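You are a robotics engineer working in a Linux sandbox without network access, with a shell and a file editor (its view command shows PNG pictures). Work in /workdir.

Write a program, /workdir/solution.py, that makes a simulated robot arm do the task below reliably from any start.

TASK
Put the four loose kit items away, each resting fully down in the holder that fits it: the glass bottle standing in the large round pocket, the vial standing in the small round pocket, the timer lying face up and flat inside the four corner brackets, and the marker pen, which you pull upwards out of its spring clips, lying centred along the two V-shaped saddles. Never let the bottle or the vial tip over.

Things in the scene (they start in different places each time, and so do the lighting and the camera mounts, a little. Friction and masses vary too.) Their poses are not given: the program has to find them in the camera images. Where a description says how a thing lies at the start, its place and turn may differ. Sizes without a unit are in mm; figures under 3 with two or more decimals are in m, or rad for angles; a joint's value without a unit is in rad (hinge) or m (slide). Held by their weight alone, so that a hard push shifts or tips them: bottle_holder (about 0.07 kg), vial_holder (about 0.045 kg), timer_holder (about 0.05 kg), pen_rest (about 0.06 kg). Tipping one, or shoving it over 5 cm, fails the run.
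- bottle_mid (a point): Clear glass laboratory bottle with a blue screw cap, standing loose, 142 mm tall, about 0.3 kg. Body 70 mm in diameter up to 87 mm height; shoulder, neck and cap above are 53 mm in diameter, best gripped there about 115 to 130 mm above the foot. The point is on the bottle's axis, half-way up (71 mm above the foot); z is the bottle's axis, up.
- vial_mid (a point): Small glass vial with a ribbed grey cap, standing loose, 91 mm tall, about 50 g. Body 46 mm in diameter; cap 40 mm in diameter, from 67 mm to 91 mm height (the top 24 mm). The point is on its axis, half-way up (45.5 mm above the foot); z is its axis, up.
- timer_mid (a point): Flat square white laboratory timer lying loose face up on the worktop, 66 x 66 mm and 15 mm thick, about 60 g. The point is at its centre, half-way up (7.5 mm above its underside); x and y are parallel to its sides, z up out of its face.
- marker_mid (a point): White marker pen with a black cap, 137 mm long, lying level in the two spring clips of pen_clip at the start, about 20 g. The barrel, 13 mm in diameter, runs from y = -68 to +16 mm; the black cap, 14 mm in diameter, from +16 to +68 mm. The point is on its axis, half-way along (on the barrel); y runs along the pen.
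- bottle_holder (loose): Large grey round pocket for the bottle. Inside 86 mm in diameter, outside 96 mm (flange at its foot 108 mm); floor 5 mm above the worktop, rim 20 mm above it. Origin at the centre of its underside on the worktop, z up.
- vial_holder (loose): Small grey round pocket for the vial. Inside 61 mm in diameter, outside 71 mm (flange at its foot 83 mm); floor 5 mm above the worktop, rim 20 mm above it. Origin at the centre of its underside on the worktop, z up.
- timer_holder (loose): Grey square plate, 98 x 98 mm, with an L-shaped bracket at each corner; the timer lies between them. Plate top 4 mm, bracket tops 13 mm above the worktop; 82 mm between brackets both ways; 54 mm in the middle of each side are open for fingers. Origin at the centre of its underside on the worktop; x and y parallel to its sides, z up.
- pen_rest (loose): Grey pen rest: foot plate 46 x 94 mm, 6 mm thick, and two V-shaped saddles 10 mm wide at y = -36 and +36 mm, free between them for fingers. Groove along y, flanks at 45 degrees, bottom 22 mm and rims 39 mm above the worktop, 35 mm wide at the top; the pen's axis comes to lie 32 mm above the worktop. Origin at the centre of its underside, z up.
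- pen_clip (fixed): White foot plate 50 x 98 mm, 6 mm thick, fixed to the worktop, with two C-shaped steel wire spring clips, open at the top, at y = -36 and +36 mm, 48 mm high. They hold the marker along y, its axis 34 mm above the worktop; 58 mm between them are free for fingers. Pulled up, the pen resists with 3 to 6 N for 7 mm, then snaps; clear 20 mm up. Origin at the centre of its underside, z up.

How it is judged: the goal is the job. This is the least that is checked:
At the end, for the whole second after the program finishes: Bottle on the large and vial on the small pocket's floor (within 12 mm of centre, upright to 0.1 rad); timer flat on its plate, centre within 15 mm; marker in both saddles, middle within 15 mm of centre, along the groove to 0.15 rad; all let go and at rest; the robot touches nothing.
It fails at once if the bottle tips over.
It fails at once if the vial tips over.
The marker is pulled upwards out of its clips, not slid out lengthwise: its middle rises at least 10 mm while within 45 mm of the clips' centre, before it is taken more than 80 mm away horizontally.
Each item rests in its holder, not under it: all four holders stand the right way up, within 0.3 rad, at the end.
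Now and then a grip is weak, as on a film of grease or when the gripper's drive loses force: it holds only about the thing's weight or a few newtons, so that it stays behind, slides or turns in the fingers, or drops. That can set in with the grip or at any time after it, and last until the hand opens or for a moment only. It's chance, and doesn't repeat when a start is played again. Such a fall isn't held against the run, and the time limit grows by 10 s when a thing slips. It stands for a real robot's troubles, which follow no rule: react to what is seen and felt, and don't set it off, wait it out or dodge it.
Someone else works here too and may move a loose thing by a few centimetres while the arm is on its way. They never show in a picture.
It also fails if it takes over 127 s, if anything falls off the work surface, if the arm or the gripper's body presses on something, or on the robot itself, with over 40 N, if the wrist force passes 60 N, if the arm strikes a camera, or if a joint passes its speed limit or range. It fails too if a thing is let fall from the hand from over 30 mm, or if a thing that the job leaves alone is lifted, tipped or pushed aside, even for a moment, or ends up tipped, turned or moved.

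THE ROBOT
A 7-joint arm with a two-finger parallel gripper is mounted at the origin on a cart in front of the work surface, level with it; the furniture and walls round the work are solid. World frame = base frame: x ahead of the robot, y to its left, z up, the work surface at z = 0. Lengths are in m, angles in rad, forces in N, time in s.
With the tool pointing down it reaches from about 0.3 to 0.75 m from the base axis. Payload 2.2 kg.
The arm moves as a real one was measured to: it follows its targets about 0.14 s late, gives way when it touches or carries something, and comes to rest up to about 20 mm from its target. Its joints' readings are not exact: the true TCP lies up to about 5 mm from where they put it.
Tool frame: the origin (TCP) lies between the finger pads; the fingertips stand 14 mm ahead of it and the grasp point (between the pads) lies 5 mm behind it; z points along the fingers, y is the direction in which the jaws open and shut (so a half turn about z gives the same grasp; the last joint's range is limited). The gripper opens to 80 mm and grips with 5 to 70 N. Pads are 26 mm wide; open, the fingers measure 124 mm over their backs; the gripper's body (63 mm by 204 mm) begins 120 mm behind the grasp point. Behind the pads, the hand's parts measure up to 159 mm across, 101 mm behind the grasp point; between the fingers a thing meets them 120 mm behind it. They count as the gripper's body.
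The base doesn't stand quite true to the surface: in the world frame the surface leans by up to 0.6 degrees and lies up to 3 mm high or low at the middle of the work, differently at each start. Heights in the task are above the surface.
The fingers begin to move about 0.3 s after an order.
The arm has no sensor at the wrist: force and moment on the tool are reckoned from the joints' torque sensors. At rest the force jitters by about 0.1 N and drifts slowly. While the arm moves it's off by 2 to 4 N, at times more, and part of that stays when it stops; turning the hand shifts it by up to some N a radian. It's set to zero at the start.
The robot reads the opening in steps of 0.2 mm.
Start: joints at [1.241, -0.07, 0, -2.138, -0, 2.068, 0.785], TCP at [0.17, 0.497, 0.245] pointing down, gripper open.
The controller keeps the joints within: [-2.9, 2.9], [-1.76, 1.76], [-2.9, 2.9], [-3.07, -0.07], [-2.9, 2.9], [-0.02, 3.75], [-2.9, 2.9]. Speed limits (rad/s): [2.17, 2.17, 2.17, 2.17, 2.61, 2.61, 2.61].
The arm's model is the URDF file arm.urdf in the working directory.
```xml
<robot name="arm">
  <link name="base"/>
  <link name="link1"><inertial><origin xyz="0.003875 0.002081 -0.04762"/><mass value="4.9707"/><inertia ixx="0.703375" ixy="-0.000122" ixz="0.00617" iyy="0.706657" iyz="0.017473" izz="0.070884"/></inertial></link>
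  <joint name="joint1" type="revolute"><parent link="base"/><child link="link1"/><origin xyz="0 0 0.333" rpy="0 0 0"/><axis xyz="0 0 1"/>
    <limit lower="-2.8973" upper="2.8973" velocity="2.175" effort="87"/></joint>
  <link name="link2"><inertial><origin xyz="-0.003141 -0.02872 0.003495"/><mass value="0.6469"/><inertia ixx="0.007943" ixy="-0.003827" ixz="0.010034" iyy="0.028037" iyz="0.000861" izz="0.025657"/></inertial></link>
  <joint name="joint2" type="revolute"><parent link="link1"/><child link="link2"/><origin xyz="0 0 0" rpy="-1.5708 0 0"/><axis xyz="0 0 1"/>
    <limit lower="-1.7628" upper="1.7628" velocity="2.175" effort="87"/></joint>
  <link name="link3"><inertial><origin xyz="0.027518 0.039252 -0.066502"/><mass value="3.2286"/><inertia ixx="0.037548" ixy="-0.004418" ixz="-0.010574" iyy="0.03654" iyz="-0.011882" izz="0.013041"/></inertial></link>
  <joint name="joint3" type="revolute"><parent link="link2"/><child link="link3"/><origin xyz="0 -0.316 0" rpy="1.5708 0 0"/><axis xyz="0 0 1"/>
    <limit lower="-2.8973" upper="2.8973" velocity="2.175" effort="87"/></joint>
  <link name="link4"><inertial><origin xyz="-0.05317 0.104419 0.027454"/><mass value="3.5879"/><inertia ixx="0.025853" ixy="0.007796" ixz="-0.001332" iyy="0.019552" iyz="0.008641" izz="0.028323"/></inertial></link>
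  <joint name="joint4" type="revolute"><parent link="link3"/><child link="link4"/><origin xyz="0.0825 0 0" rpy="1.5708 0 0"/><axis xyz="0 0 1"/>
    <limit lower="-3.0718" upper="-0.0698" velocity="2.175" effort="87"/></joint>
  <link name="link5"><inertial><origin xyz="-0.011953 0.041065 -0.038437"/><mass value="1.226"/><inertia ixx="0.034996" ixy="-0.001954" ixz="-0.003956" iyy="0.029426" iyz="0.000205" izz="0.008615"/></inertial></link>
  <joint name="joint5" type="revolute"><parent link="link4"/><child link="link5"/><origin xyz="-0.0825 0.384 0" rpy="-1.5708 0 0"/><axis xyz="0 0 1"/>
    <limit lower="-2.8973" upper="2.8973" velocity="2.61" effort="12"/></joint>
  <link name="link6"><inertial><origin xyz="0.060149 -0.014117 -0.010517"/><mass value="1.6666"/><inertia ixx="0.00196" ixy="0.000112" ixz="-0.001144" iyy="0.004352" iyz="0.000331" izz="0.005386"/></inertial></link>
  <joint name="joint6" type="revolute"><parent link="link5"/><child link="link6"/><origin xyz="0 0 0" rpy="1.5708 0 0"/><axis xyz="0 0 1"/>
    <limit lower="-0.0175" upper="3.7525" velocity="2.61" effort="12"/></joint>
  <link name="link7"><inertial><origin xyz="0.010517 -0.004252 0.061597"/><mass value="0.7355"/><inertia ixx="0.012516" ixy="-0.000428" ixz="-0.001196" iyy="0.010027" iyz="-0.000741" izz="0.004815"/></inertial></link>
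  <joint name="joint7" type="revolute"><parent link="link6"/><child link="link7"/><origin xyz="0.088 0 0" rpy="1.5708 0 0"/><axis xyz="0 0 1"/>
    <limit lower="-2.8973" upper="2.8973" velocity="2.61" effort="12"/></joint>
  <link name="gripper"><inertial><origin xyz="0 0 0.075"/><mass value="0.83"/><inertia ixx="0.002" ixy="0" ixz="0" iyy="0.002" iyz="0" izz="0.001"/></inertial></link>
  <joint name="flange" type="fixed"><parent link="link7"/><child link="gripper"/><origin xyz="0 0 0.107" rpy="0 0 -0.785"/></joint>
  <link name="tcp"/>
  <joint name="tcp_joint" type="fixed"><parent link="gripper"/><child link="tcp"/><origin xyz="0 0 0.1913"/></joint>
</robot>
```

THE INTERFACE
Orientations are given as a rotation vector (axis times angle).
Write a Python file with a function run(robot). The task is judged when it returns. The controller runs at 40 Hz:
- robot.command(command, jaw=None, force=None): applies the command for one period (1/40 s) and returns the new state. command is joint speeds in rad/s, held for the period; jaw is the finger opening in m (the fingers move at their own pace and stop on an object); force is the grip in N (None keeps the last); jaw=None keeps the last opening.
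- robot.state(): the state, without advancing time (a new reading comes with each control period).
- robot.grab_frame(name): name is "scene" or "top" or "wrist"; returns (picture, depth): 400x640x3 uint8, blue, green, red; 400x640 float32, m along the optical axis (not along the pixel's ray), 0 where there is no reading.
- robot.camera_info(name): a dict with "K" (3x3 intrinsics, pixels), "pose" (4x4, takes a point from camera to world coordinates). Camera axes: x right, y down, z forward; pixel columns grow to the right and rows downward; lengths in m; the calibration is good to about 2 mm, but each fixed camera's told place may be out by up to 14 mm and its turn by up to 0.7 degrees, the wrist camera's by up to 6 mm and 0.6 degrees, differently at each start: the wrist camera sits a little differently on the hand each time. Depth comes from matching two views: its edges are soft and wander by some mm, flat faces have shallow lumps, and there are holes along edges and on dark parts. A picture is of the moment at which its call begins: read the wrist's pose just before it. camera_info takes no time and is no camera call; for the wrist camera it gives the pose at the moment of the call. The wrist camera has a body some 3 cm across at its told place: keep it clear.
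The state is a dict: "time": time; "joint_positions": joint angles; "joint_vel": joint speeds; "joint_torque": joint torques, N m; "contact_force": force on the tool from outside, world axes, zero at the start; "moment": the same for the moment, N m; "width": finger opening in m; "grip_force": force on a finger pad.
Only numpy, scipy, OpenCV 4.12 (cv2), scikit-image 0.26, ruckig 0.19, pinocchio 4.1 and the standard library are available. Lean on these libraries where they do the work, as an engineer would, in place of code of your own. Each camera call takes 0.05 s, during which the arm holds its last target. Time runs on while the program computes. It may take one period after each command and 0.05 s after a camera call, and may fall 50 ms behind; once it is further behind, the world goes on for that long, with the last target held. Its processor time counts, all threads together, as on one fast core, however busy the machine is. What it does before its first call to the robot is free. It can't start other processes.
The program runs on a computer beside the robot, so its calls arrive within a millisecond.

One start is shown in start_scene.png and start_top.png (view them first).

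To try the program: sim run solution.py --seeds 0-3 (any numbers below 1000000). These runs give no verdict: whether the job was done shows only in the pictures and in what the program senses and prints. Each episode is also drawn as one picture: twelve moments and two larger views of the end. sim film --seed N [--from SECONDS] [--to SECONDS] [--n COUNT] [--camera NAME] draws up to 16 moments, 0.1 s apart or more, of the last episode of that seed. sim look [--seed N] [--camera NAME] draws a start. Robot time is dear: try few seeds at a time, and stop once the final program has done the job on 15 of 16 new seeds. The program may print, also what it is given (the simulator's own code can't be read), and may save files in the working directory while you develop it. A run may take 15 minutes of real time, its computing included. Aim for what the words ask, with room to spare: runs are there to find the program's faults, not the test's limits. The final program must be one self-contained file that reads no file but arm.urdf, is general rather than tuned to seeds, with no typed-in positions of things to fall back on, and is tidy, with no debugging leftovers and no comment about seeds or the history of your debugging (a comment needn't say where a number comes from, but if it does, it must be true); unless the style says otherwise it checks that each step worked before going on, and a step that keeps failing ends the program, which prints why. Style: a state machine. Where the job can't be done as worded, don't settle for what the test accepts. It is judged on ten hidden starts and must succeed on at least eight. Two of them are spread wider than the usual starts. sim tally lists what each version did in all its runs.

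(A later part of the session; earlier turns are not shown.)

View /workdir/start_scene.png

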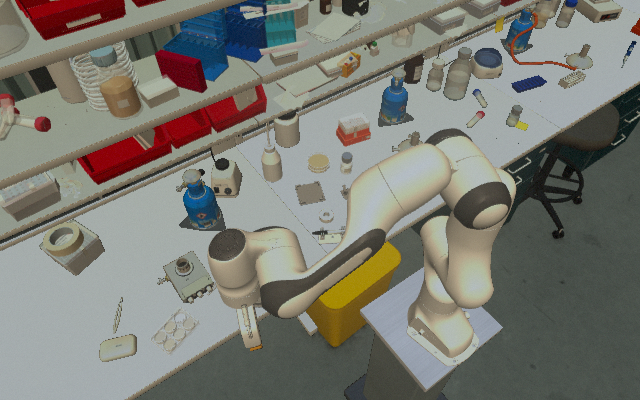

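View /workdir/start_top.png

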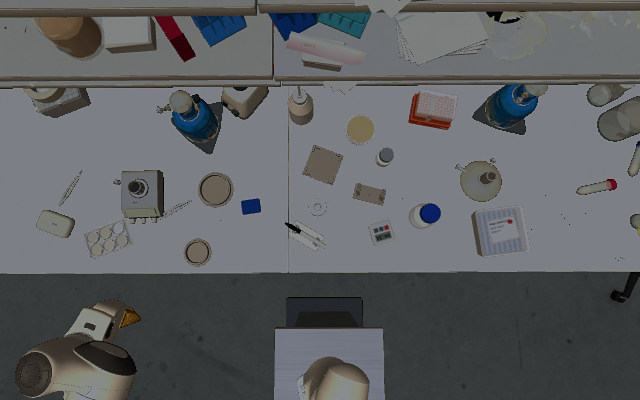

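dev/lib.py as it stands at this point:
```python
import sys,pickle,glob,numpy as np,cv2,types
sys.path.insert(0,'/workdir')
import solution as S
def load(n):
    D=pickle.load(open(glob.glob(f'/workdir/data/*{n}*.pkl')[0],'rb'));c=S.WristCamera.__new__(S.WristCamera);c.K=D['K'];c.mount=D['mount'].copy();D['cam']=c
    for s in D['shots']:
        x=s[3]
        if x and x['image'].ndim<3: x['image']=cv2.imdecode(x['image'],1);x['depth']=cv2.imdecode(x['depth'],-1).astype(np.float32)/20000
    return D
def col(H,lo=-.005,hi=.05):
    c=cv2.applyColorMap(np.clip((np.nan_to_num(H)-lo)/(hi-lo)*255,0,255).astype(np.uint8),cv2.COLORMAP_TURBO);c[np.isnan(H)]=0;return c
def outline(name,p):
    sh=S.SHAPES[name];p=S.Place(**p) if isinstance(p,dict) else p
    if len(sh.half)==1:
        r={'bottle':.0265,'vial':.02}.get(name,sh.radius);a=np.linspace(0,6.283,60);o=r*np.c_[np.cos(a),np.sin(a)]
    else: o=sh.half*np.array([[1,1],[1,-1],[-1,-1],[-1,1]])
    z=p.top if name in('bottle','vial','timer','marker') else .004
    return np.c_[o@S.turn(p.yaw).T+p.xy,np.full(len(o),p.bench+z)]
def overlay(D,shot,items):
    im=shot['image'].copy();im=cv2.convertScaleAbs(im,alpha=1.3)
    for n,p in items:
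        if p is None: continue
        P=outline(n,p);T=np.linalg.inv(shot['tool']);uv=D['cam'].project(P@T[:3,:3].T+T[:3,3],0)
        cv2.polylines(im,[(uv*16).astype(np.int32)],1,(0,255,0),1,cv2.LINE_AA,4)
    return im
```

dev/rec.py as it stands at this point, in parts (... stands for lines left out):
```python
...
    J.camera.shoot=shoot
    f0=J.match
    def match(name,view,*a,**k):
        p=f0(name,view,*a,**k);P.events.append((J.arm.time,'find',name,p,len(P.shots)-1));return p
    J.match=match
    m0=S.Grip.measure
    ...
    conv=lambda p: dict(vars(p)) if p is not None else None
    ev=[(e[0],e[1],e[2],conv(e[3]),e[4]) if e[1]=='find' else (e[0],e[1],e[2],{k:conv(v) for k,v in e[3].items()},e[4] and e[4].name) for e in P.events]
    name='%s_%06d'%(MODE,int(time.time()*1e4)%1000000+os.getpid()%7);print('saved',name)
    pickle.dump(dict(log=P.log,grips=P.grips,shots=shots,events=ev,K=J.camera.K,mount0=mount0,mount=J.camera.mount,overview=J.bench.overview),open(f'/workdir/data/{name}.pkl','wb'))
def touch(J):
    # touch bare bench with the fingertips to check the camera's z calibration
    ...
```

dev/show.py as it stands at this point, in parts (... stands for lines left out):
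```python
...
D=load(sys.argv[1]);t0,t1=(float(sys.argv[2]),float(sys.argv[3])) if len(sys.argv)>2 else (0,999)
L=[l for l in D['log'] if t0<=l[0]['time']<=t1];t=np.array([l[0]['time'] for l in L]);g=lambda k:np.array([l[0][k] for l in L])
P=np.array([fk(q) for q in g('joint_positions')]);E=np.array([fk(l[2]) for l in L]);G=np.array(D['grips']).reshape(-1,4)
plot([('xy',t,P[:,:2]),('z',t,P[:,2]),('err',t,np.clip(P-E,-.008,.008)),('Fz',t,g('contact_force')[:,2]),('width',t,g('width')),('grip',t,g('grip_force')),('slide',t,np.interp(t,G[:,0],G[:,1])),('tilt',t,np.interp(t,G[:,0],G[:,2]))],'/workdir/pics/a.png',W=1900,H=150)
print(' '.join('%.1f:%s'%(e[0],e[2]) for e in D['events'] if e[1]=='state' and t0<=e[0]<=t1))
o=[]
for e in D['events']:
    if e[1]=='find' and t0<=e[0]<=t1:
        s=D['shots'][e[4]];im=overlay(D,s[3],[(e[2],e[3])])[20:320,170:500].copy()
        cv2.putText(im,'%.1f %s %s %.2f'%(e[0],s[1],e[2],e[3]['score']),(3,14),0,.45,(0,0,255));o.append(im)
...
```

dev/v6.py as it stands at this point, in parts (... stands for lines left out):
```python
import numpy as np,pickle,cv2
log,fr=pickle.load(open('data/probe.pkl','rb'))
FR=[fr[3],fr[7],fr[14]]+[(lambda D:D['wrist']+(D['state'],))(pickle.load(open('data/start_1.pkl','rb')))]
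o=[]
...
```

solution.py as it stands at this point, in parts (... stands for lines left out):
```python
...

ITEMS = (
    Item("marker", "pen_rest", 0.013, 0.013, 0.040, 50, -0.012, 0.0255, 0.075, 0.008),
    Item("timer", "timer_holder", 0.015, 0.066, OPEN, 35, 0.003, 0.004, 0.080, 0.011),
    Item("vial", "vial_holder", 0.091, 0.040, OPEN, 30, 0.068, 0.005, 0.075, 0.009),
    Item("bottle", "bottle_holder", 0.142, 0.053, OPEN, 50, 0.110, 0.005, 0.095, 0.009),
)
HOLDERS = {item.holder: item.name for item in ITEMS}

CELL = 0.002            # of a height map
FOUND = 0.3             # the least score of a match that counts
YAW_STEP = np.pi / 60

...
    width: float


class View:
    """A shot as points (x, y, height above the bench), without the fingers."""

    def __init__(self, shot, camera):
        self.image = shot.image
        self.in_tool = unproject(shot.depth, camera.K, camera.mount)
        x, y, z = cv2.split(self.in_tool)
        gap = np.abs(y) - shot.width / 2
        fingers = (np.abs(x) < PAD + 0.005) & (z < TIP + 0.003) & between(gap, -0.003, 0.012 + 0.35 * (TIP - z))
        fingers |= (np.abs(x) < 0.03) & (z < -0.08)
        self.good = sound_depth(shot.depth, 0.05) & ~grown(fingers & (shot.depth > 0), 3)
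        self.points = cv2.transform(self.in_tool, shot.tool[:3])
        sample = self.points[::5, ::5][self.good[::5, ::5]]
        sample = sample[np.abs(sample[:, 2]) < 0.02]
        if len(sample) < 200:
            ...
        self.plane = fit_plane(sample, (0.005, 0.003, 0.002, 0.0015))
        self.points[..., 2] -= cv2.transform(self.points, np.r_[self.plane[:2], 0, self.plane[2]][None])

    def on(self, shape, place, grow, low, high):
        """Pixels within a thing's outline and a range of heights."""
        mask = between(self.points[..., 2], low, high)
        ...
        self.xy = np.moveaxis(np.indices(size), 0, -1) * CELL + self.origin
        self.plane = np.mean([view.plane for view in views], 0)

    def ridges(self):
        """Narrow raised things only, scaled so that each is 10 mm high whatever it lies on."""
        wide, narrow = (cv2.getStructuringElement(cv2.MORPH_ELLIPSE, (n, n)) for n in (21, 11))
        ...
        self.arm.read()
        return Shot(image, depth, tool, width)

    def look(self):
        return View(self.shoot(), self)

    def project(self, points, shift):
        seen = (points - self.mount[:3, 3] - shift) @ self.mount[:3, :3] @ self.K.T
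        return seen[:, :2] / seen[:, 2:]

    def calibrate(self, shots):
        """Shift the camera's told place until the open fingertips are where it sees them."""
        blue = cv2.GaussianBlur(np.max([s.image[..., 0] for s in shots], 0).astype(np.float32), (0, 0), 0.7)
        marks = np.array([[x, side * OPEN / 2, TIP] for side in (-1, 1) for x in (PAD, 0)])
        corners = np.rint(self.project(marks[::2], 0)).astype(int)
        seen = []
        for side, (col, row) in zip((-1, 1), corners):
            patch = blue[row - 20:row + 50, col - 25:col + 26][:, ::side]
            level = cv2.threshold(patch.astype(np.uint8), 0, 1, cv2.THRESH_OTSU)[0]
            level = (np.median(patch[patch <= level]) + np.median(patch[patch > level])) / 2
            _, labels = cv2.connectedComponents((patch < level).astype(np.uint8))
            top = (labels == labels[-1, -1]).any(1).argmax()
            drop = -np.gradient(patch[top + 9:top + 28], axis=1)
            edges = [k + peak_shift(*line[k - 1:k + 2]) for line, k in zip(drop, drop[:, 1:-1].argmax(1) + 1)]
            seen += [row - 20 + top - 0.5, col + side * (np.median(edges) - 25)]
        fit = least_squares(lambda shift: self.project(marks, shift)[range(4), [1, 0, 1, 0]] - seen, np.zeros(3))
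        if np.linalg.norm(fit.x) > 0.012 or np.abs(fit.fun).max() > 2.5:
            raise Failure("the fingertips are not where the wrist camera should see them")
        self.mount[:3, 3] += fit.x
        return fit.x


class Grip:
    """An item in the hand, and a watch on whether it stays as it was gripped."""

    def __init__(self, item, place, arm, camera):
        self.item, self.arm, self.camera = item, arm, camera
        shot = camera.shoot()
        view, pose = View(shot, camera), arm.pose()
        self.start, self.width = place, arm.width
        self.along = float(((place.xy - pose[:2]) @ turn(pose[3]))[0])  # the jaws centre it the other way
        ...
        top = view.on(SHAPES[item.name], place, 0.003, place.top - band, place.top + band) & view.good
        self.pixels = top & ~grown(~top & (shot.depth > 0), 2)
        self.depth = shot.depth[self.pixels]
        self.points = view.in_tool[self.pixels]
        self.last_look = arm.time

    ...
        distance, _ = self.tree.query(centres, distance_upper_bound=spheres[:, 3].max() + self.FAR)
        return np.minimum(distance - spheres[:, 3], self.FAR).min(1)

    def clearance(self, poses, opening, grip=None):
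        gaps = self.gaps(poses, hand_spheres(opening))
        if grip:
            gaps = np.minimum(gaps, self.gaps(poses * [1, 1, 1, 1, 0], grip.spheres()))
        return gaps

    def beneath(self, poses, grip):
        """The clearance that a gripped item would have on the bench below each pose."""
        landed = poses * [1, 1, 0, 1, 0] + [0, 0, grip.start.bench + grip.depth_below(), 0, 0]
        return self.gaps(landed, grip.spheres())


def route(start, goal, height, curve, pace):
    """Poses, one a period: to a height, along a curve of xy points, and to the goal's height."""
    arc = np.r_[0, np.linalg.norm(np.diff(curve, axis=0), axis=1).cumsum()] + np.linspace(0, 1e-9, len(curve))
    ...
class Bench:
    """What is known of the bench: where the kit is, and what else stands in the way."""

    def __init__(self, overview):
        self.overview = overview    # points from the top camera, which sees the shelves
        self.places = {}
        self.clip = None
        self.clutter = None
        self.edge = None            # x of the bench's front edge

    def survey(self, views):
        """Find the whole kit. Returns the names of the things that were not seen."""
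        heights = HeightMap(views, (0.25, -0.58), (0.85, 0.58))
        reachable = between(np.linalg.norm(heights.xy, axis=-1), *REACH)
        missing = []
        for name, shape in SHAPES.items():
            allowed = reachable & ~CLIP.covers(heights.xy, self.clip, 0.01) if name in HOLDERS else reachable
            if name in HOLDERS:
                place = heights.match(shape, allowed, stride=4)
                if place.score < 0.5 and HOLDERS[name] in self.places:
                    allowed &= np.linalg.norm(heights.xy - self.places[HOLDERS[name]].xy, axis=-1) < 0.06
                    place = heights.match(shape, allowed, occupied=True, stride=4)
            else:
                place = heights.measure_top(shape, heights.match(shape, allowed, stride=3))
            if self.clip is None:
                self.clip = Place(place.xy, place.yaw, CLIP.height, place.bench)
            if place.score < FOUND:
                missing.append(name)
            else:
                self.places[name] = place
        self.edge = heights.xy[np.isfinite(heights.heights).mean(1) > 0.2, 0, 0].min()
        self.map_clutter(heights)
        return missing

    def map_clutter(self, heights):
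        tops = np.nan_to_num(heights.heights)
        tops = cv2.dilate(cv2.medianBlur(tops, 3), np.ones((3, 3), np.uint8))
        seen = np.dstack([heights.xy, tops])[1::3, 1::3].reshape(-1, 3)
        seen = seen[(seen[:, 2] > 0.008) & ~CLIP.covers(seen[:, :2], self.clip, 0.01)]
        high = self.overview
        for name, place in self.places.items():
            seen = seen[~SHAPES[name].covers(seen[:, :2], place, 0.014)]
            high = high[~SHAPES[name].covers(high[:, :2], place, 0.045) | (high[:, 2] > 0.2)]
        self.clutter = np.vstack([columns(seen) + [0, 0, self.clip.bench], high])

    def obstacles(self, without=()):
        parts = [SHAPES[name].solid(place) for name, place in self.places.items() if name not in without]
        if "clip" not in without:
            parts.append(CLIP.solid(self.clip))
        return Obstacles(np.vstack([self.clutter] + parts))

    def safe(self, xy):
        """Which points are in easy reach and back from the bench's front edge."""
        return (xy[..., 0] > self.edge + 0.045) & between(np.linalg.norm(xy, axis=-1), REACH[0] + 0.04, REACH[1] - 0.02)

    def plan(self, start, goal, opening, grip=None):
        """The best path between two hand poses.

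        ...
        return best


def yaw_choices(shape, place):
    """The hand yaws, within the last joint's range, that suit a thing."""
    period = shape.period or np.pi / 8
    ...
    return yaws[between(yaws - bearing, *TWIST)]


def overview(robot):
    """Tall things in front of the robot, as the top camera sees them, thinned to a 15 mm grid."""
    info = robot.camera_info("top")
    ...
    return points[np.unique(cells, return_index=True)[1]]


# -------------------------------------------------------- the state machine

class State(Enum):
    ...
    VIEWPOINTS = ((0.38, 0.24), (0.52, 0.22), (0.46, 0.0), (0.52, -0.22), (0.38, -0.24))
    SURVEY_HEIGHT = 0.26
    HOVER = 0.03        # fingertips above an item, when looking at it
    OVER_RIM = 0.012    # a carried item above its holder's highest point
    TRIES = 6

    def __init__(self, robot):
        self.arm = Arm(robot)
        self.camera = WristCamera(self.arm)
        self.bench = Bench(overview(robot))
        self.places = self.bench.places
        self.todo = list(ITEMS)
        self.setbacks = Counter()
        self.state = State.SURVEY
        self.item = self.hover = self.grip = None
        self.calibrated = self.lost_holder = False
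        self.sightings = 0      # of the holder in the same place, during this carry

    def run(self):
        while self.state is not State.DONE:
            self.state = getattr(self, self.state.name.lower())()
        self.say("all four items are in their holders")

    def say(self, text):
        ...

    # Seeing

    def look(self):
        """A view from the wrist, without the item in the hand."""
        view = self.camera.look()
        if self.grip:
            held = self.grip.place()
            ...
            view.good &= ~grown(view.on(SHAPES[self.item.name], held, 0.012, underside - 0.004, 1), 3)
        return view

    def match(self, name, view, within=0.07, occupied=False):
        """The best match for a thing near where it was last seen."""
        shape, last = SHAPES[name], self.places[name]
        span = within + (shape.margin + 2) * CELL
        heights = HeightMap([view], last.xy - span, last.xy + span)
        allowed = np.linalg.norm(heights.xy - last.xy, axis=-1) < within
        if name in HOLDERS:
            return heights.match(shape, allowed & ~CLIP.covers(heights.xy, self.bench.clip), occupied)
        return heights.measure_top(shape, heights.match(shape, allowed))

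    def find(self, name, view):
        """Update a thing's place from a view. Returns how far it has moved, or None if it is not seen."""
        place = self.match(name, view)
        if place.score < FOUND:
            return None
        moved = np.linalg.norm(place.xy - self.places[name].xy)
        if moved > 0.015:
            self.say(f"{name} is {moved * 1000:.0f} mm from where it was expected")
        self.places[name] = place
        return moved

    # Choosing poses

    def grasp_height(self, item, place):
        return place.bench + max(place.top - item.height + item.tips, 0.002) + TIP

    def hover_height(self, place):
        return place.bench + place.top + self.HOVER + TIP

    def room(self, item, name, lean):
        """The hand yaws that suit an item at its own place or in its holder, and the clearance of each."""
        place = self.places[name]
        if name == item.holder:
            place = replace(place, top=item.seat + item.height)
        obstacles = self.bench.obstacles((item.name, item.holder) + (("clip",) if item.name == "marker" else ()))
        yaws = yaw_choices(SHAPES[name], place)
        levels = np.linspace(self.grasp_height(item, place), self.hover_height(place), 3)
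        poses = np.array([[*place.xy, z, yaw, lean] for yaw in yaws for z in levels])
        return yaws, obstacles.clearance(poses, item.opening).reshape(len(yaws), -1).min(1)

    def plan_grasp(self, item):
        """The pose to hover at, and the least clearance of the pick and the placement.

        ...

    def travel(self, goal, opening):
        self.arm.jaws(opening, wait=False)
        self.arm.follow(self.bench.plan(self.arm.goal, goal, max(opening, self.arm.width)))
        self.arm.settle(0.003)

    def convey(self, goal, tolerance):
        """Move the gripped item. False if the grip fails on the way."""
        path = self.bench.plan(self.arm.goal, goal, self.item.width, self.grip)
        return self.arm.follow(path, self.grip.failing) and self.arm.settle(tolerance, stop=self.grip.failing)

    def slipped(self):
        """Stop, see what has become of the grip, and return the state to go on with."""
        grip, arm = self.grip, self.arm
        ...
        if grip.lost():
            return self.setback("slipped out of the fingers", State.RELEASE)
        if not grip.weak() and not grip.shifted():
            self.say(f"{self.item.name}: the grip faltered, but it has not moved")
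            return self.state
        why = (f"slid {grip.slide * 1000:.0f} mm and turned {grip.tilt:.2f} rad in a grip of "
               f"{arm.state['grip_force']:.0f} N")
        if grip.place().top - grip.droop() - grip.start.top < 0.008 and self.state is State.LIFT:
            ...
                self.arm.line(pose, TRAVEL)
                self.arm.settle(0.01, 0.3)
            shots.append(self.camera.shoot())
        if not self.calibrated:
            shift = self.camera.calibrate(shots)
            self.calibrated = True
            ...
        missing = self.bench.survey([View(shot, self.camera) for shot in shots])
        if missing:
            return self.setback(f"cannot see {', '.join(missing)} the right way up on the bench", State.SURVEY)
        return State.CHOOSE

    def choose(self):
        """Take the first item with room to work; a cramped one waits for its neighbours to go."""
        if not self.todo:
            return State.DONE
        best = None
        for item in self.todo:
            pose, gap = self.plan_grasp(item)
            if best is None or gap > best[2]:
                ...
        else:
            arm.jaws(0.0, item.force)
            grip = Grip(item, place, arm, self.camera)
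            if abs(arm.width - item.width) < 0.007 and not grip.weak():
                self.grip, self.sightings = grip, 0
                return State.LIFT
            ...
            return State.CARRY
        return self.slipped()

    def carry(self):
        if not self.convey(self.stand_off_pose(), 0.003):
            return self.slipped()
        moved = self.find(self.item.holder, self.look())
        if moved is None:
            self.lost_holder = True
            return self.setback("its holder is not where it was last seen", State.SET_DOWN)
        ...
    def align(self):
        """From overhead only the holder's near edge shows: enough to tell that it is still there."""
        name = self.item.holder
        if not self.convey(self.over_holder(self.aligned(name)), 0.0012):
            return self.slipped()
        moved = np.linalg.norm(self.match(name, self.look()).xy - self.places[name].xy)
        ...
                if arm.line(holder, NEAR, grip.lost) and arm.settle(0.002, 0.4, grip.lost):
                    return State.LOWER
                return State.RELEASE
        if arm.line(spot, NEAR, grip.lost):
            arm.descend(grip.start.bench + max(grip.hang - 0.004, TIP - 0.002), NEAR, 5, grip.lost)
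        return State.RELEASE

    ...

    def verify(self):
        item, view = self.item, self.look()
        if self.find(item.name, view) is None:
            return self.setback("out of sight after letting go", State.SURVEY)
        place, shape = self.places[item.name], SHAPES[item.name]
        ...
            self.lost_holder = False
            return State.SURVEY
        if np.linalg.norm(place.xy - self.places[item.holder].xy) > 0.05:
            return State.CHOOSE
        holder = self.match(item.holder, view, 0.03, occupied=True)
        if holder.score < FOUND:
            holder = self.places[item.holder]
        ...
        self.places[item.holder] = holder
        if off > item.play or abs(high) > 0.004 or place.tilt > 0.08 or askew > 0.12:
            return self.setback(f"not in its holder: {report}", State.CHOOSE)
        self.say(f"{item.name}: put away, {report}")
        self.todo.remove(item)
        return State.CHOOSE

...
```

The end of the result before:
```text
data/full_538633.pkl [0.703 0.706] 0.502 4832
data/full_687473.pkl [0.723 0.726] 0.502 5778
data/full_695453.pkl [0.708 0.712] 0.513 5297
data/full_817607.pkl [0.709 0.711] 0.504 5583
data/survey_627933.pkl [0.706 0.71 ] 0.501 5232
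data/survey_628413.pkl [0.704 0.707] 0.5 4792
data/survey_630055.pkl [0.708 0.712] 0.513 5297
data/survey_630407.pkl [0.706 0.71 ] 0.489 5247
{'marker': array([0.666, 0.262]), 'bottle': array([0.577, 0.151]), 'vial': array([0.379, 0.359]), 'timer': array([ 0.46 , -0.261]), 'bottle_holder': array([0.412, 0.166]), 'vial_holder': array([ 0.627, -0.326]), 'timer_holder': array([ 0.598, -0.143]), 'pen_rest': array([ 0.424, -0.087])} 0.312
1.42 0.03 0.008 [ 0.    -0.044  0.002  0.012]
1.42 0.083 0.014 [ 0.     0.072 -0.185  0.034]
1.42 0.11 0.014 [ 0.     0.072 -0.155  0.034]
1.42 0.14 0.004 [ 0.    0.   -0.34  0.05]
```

```bash
cd /workdir; cat > dev/ed.py <<'E'
class Ed:
    def __init__(s,f): s.f=f;s.s=open(f).read()
    def R(s,a,b): assert s.s.count(a)==1,(s.s.count(a),a);s.s=s.s.replace(a,b)
    def B(s,a,b,new): i=s.s.index(a);j=s.s.index(b,i);s.s=s.s[:i]+new+s.s[j:]
    def save(s): open(s.f,'w').write(s.s)
E
python - <<'E'
import sys;sys.path.insert(0,'dev')
from ed import Ed
e=Ed('solution.py');R,B=e.R,e.B
R("OPEN, 35, 0.003,","OPEN, 35, 0.004,")
B("class View:","    def on(self",'''class View:
    """A depth image as points (x, y, height above the bench), with a mask of the good ones."""

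    def __init__(self, points, good, noise, image=None):
        self.points, self.good, self.image = points, good, image
        sample = points[::5, ::5][good[::5, ::5]]
        sample = sample[(np.abs(sample[:, 2]) < 0.015 + 5 * noise) & (sample[:, 0] > REACH[0])]
        if len(sample) < 200:
            raise Failure("the camera does not see the bench")
        self.plane = fit_plane(sample, noise * np.array([7, 4, 3, 2]))
        self.points[..., 2] -= cv2.transform(points, np.r_[self.plane[:2], 0, self.plane[2]][None])

''')
R('''    def ridges(self):''','''    def filled(self):
        """This map, with the gaps between a distant camera's pixels closed."""
        nearby = cv2.dilate(np.nan_to_num(self.heights, nan=-1), np.ones((3, 3), np.uint8))
        self.heights = np.where(np.isnan(self.heights) & (nearby > -1), nearby, self.heights)
        return self

    def ridges(self):''')
R('''    def look(self):
        return View(self.shoot(), self)
''','''    def view(self, shot):
        """What a shot shows apart from the fingers."""
        in_tool = unproject(shot.depth, self.K, self.mount)
        x, y, z = cv2.split(in_tool)
        beyond_pad = np.abs(y) - shot.width / 2
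        fingers = (np.abs(x) < PAD + 0.005) & (z < TIP + 0.003) & between(beyond_pad, -0.003, 0.012 + 0.35 * (TIP - z))
        fingers |= (np.abs(x) < 0.03) & (z < -0.08)
        good = sound_depth(shot.depth, 0.05) & ~grown(fingers & (shot.depth > 0), 3)
        return View(cv2.transform(in_tool, shot.tool[:3]), good, 0.00075, shot.image)
''')
R('''        """Shift the camera's told place until the open fingertips are where it sees them."""''','''        """Shift the camera's told place until the open fingertips are where it sees them.

        The orange fingers are dark in blue, and the bench is bright in one shot or another.
        Returns the shift, or None if the fingertips cannot be made out.
        """''')
R('''            _, labels = cv2.connectedComponents((patch < level).astype(np.uint8))
            top = (labels == labels[-1, -1]).any(1).argmax()
''','''            _, labels = cv2.connectedComponents((patch < level).astype(np.uint8))
            top = min((labels == 1 + np.bincount(labels.ravel())[1:].argmax()).any(1).argmax(), 40)
''')
R('''            raise Failure("the fingertips are not where the wrist camera should see them")
''','''            return None
''')
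R('''class Grip:''','''class TopCamera:
    """Too coarse to grasp by, but it sees the shelves, and the bottle and the vial wherever the hand is."""

    def __init__(self, robot):
        self.robot = robot
        info = robot.camera_info("top")
        self.K, self.pose = info["K"], np.array(info["pose"])
        self.first = robot.grab_frame("top")[1]     # taken while the arm is out of the way

    def view(self, depth, ceiling=0.17):
        points = unproject(depth, self.K, self.pose)
        return View(points, sound_depth(depth, 0.03) & (points[..., 2] < ceiling), 0.004)

    def look(self):
        return self.view(self.robot.grab_frame("top")[1])

    def calibrate(self, survey):
        """Move the camera's told pose until it sees the bench as the wrist camera's survey does."""
        a, b, c = self.view(self.first).plane - survey.plane
        level = np.eye(4)
        level[:3, :3], level[2, 3] = Rotation.from_rotvec([-b, a, 0]).as_matrix(), -c
        self.pose = level @ self.pose
        own = HeightMap([self.view(self.first)], *MAP).filled()
        wide, narrow = (cv2.GaussianBlur(np.clip(np.nan_to_num(m.heights), 0, 0.04), (0, 0), 2) for m in (own, survey))
        play = round(0.04 / CELL)
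        scores = cv2.matchTemplate(wide, narrow[play:-play, play:-play], cv2.TM_CCOEFF)
        self.pose[:2, 3] -= np.subtract(np.unravel_index(scores.argmax(), scores.shape), play) * CELL

    def tall_things(self):
        """Points on everything tall in front of the robot, thinned to a 15 mm grid."""
        points = unproject(self.first, self.K, self.pose)[sound_depth(self.first, 0.03)]
        points = points[between(points[:, 0], REACH[0], 0.95) & (np.abs(points[:, 1]) < 0.7) & (points[:, 2] > 0.06)]
        points = np.vstack([points, points - [0, 0, 0.025]])    # shelves have a thickness
        cells = np.rint(points / 0.015).astype(int) @ [1, 1000, 1000000]
        return points[np.unique(cells, return_index=True)[1]]


class Grip:''')
R("View(shot, camera), arm.pose()","camera.view(shot), arm.pose()")
R("view.in_tool[self.pixels]","unproject(shot.depth, camera.K, camera.mount)[self.pixels]")
R("CELL = 0.002            # of a height map\n","MAP = ((0.25, -0.58), (0.85, 0.58))     # corners of the surveyed area\nCELL = 0.002            # of a height map\n")
B("def overview(robot):","# -------------------------------------------------------- the state","")
R('''    def __init__(self, overview):
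        self.overview = overview    # points from the top camera, which sees the shelves
''','''    def __init__(self):
''')
R('''    def survey(self, views):
        """Find the whole kit. Returns the names of the things that were not seen."""
        heights = HeightMap(views, (0.25, -0.58), (0.85, 0.58))
''','''    def find_kit(self, heights):
        """Find the whole kit in a survey. Returns the names of the things that were not seen."""
''')
B("            allowed = reachable & ~CLIP","    def obstacles(self",'''            if name in HOLDERS:
                allowed = reachable & ~CLIP.covers(heights.xy, self.clip, 0.01)
                place = heights.match(shape, allowed, stride=4)
                if place.score < 0.5:
                    allowed &= np.linalg.norm(heights.xy - self.places[HOLDERS[name]].xy, axis=-1) < 0.06
                    place = max(place, heights.match(shape, allowed, occupied=True, stride=4), key=lambda p: p.score)
            else:
                place = heights.measure_top(shape, heights.match(shape, reachable, stride=3))
            if place.score < FOUND:
                missing.append(name)
                if name not in HOLDERS:
                    break
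            else:
                self.places[name] = place
                if name == "marker" and self.clip is None:      # it starts in its clips
                    self.clip = replace(place, top=CLIP.height)
        return missing

    def map_clutter(self, heights, tall):
        """Keep, as points, whatever stands on the bench or hangs over it and is not part of the kit."""
        self.edge = heights.xy[np.isfinite(heights.heights).mean(1) > 0.2, 0, 0].min()
        tops = cv2.dilate(cv2.medianBlur(np.nan_to_num(heights.heights), 3), np.ones((3, 3), np.uint8))
        seen = np.dstack([heights.xy, tops])[1::3, 1::3].reshape(-1, 3)
        seen = seen[(seen[:, 2] > 0.0045) & ~CLIP.covers(seen[:, :2], self.clip, 0.01)]
        for name, place in self.places.items():
            seen = seen[~SHAPES[name].covers(seen[:, :2], place, 0.014)]
        surveyed = np.isfinite(heights.heights)[::5, ::5]
        distance, _ = cKDTree(heights.xy[::5, ::5][surveyed]).query(tall[:, :2], distance_upper_bound=0.012)
        tall = tall[np.isinf(distance) | (tall[:, 2] > 0.17)]
        for name in TALL:
            tall = tall[~SHAPES[name].covers(tall[:, :2], self.places[name], 0.045) | (tall[:, 2] > 0.17)]
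        seen = columns(seen)
        seen[:, 2] += seen[:, :2] @ heights.plane[:2] + heights.plane[2]
        self.clutter = np.vstack([seen, tall])

''')
R('HOLDERS = {item','TALL = ("bottle", "vial")\nHOLDERS = {item')
B("    def plan(self, start","def yaw_choices",'''
class Planner:
    """Finds a path between two hand poses.

    It keeps clear of everything, and wide of the taller parts of the kit, which may have
    been moved. A gripped item goes low and over bare bench, where a fall does least harm.
    Costs are in seconds.
    """

    CEILING = 0.30      # of the TCP

    def __init__(self, bench, opening, grip=None):
        self.bench, self.opening, self.grip = bench, opening, grip
        self.pace = CARRY if grip else TRAVEL
        without = (grip.item.name,) if grip else ()
        self.obstacles = bench.obstacles(without)
        wide = [name for name in TALL if name not in without] + ["pen_rest"] * ("marker" not in without)
        self.berth = Obstacles(np.vstack([SHAPES[name].solid(bench.places[name], 0.03) for name in wide]))
        self.needed = 0.0

    def clearance(self, poses):
        return self.obstacles.clearance(poses, self.opening, self.grip)

    def risk(self, path):
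        poses = path[::3]
        hand = self.obstacles.clearance(poses, self.opening)
        load = self.obstacles.load_clearance(poses, self.grip) if self.grip else hand
        if min(hand.min(), load.min()) < self.needed:
            return np.inf
        risk = np.sum(np.clip(1 - np.minimum(hand / 0.025, load / 0.014), 0, 1) ** 2)
        risk += 0.5 * np.sum(self.berth.clearance(poses, self.opening, self.grip) < 0.005)
        risk += 0.2 * np.sum(~self.bench.safe(poses[:, :2]))
        if self.grip:
            risk += 0.15 * np.sum(self.obstacles.beneath(poses, self.grip) < 0.008)
        return risk

    def direct(self, start, goal):
        """The cheapest of the smooth paths, with its cost."""
        lowest = min(start[2], goal[2])
        heights = {start[2], goal[2], *np.arange(lowest + 0.02, self.CEILING, 0.02)}
        options = []
        for curve in curves(start[:2], goal[:2]):
            length = np.linalg.norm(np.diff(curve, axis=0), axis=1).sum()
            if not options or self.bench.safe(curve[6:-6]).all():
                options += [((length + abs(h - start[2]) + abs(h - goal[2])) / self.pace.speed
                             + (30 * (h - lowest) if self.grip else 0), h, curve) for h in heights]
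        best = np.inf, None
        for tried, (cost, height, curve) in enumerate(sorted(options, key=lambda option: option[0])):
            if cost > best[0] or (best[1] is not None and tried > 100):
                break
            path = route(start, goal, height, curve, self.pace)
            best = min(best, (cost + self.risk(path), path), key=lambda option: option[0])
        return best

    def way_out(self, pose):
        """A level, straight path from a pose to a place where the hand can rise freely."""
        best = np.inf, pose[None]
        for distance, bearing in [(0, 0), *itertools.product((0.05, 0.1, 0.16), np.arange(12) * np.pi / 6)]:
            path = pose + progress(distance, CARRY)[:, None] * np.r_[distance * turn(bearing)[:, 0], 0, 0, 0]
            shaft = np.linspace(path[-1], at_height(path[-1], self.CEILING), 36)
            best = min(best, (len(path) * DT + self.risk(np.vstack([path, shaft])), path), key=lambda option: option[0])
        return best[1]

    def plan(self, start, goal):
        self.needed = min(0.008, self.clearance(np.array([start, goal])).min() - 0.003)
        cost, path = self.direct(start, goal)
        if cost == np.inf or self.clearance(path[::3]).min() < self.needed + 0.002:
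            out, back = self.way_out(start), self.way_out(goal)[::-1]
            middle_cost, middle = self.direct(out[-1], back[0])
            if middle_cost + sum(len(leg) * DT + self.risk(leg) for leg in (out, back)) < cost:
                path = np.vstack([out, middle, back])
        if path is None:
            raise Failure(f"no clear way from {start[:3].round(3)} to {goal[:3].round(3)}")
        return path


''')
B("    def clearance(self, poses, opening, grip=None):","    def beneath",'''    def load_clearance(self, poses, grip):
        return self.gaps(poses * [1, 1, 1, 1, 0], grip.spheres())

    def clearance(self, poses, opening, grip=None):
        gaps = self.gaps(poses, hand_spheres(opening))
        return np.minimum(gaps, self.load_clearance(poses, grip)) if grip else gaps

''')
B("        landed = poses * [1, 1, 0, 1, 0]","def route(",'''        landed = poses * [1, 1, 0, 1, 1] + [0, 0, grip.start.bench + grip.depth_below(), 0, 0]
        return self.load_clearance(landed, grip)


''')
R("OVER_RIM = 0.012","OVER_RIM = 0.014")
R("        self.bench = Bench(overview(robot))\n","        self.top = TopCamera(robot)\n        self.bench = Bench()\n")
R("view = self.camera.look()","view = self.camera.view(self.camera.shoot())")
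R('''    def match(self, name, view, within=0.07, occupied=False):''','''    def match(self, name, view, within=0.07, occupied=False, coarse=False):''')
R('''last.xy + span)
''','''last.xy + span)
        if coarse:
            heights = heights.filled()
''')
R("    def find(self, name, view):","    def find(self, name, view, within=0.07):")
R("        place = self.match(name, view)\n","        place = self.match(name, view, within)\n")
R('''    # Choosing poses
''','''    def check_tall_items(self):
        """See from above whether the bottle or the vial has been moved, before the hand goes past it."""
        view = self.top.look()
        self.arm.read()
        for name in TALL:
            if not (self.grip and name == self.item.name):
                place, last = self.match(name, view, coarse=True), self.places[name]
                moved = np.linalg.norm(place.xy - last.xy)
                if place.score > 0.5 and moved > 0.012:
                    self.say(f"{name} has been moved by {moved * 1000:.0f} mm")
                    self.places[name] = replace(last, xy=place.xy)

    def face_up(self, view, place):
        """Whether the timer's red button shows."""
        blue, green, red = view.image[view.on(SHAPES["timer"], place, 0, 0.01, 0.04) & view.good].astype(int).T
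        return np.sum(red > 1.4 * np.maximum(blue, green)) > 20

    # Choosing poses
''')
R("self.arm.follow(self.bench.plan(self.arm.goal, goal, max(opening, self.arm.width)))","self.arm.follow(Planner(self.bench, max(opening, self.arm.width)).plan(self.arm.goal, goal))")
B("    def convey(self","    def slipped",'''    def convey(self, goal, tolerance, stop):
        """Move the gripped item. False if stop() fires on the way."""
        path = Planner(self.bench, self.item.width, self.grip).plan(self.arm.goal, goal)
        return self.arm.follow(path, stop) and self.arm.settle(tolerance, stop=stop)

''')
R("self.stand_off_pose(), 0.003)","self.stand_off_pose(), 0.003, self.grip.failing)")
R("self.aligned(name)), 0.0012)","self.aligned(name)), 0.0012, self.grip.failing)")
R('''            self.say(f"{self.item.name}: the grip faltered, but it has not moved")
            return self.state
''','''            return self.setback("the grip faltered, but it has not moved", self.state)
''')
B("        if not self.calibrated:","        return State.CHOOSE\n\n    def choose",'''        first = self.bench.clutter is None
        if first:
            shift = self.camera.calibrate(shots)
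            if shift is None:
                return self.setback("cannot make out the fingertips", State.SURVEY)
            self.say(f"moved the wrist camera's told place by {np.round(shift * 1000, 1)} mm")
        heights = HeightMap([self.camera.view(shot) for shot in shots], *MAP)
        missing = self.bench.find_kit(heights)
        if missing:
            return self.setback(f"cannot see {', '.join(missing)} the right way up on the bench", State.SURVEY)
        if first:
            self.top.calibrate(heights)
        self.bench.map_clutter(heights, self.top.tall_things())
''')
R("self.calibrated = self.lost_holder = False","self.holder_lost = self.face_down = False")
e.s=e.s.replace("self.lost_holder","self.holder_lost")
R('''            return State.DONE
        best = None''','''            return State.DONE
        self.check_tall_items()
        best = None''')
R("if abs(arm.width - item.width) < 0.007 and","if between(arm.width - item.width, -0.008, 0.007) and")
R('''    def carry(self):
''','''    def carry(self):
        self.check_tall_items()
''')
R("        if arm.line(spot, NEAR, grip.lost):\n","        if np.allclose(spot, arm.goal) or self.convey(spot, 0.004, grip.lost):\n")
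R("if self.find(item.name, view) is None:","if self.find(item.name, view, 0.12) is None:")
R('''        self.say(f"{item.name}: put away, {report}")
''','''        self.face_down |= item.name == "timer" and not self.face_up(view, place)
        self.say(f"{item.name}: put away, {report}")
''')
R('''        self.say("all four''','''        if self.face_down:
            raise Failure("the timer lies face down in its holder, and this program cannot turn it over")
        self.say("all four''')
e.save()
e=Ed('dev/rec.py');e.R("overview=J.bench.overview","top=(J.top.K,P.camera_info('top')['pose'],J.top.first,J.top.pose),clutter=J.bench.clutter")
e.R("P.events.append((J.arm.time,'find',name,p,len(P.shots)-1))","P.events.append((J.arm.time,'find',name,p,-1 if k.get('coarse') else len(P.shots)-1))");e.save()
e=Ed('dev/show.py');e.R("    if e[1]=='find' and t0","    if e[1]=='find' and e[4]<0: print('top %.1f'%e[0],e[2],e[3]['xy'].round(3),round(e[3]['score'],2))\n    elif e[1]=='find' and t0");e.save()
E
cat > dev/v9.py <<'E'
from lib import *
import time
log,fr=pickle.load(open('data/probe.pkl','rb'))
cam=S.WristCamera.__new__(S.WristCamera);D=load('695453');cam.K=D['K'];cam.mount=D['mount0']
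H=S.HeightMap([cam.view(S.Shot(f[1],f[2],f[0]['pose']@np.linalg.inv(cam.mount),.08)) for f in (fr[3],fr[4],fr[5],fr[14],fr[15])],*S.MAP)
T=S.TopCamera(types.SimpleNamespace(camera_info=lambda n:fr[0][0],grab_frame=lambda n:fr[0][1:3]));p0=T.pose.copy();t=time.time();T.calibrate(H);print(time.time()-t,(T.pose-p0).round(4),T.view(T.first).plane-H.plane)
B=S.Bench();print(B.find_kit(H));B.map_clutter(H,T.tall_things());own=S.HeightMap([T.view(T.first)],*S.MAP).filled()
for n in S.TALL: print(B.places[n],own.measure_top(S.SHAPES[n],own.match(S.SHAPES[n],np.ones(own.heights.shape,bool))))
O=B.clutter;Q=O[S.between(O[:,2],.47,.53)&(abs(O[:,1])<.3)];print(np.percentile(Q[:,0],[0,2]),len(O))
im=col(H.heights);L=O[O[:,2]<.17];ij=np.rint((L[:,:2]-H.origin)/S.CELL).astype(int);ij=ij[(ij>=0).all(1)&(ij<im.shape[:2]).all(1)];im[ij[:,0],ij[:,1]]=255
cv2.imwrite('pics/a.png',cv2.resize(np.vstack([im[::-1,::-1],col(own.heights)[::-1,::-1]]),None,fx=2,fy=2,interpolation=0))
E
python dev/v9.py
```

View /workdir/pics/a.png

```text
0.014277458190917969 [[-0.      0.0006  0.0063  0.0014]
 [ 0.     -0.0008 -0.0088  0.0022]
 [ 0.0088 -0.0064  0.0006  0.0096]
 [ 0.      0.      0.      0.    ]] [-2.32949572e-06 -1.17927043e-07  5.62806499e-05]
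[]
Place(xy=array([ 0.49732905, -0.27894758]), yaw=-0.10471975511965977, top=0.1427769151320646, bench=0.0040315848463686865, score=0.8133233785629272, tilt=0.008784269977239922) Place(xy=array([0.80346414, 0.08941579]), yaw=-0.05235987755982988, top=0.16027839790606835, bench=0.0022783355570416526, score=0.5288985371589661, tilt=0.23927255347982454)
Place(xy=array([0.55820754, 0.30099113]), yaw=-0.10471975511965977, top=0.09121016165467609, bench=0.0035626567497401085, score=0.8197454810142517, tilt=0.04618637419746427) Place(xy=array([0.56162197, 0.56003802]), yaw=-0.05235987755982988, top=0.09128288977291267, bench=0.00354232879992785, score=0.5540094375610352, tilt=0.08630709282291665)
[0.71003282 0.71201915] 11156
```

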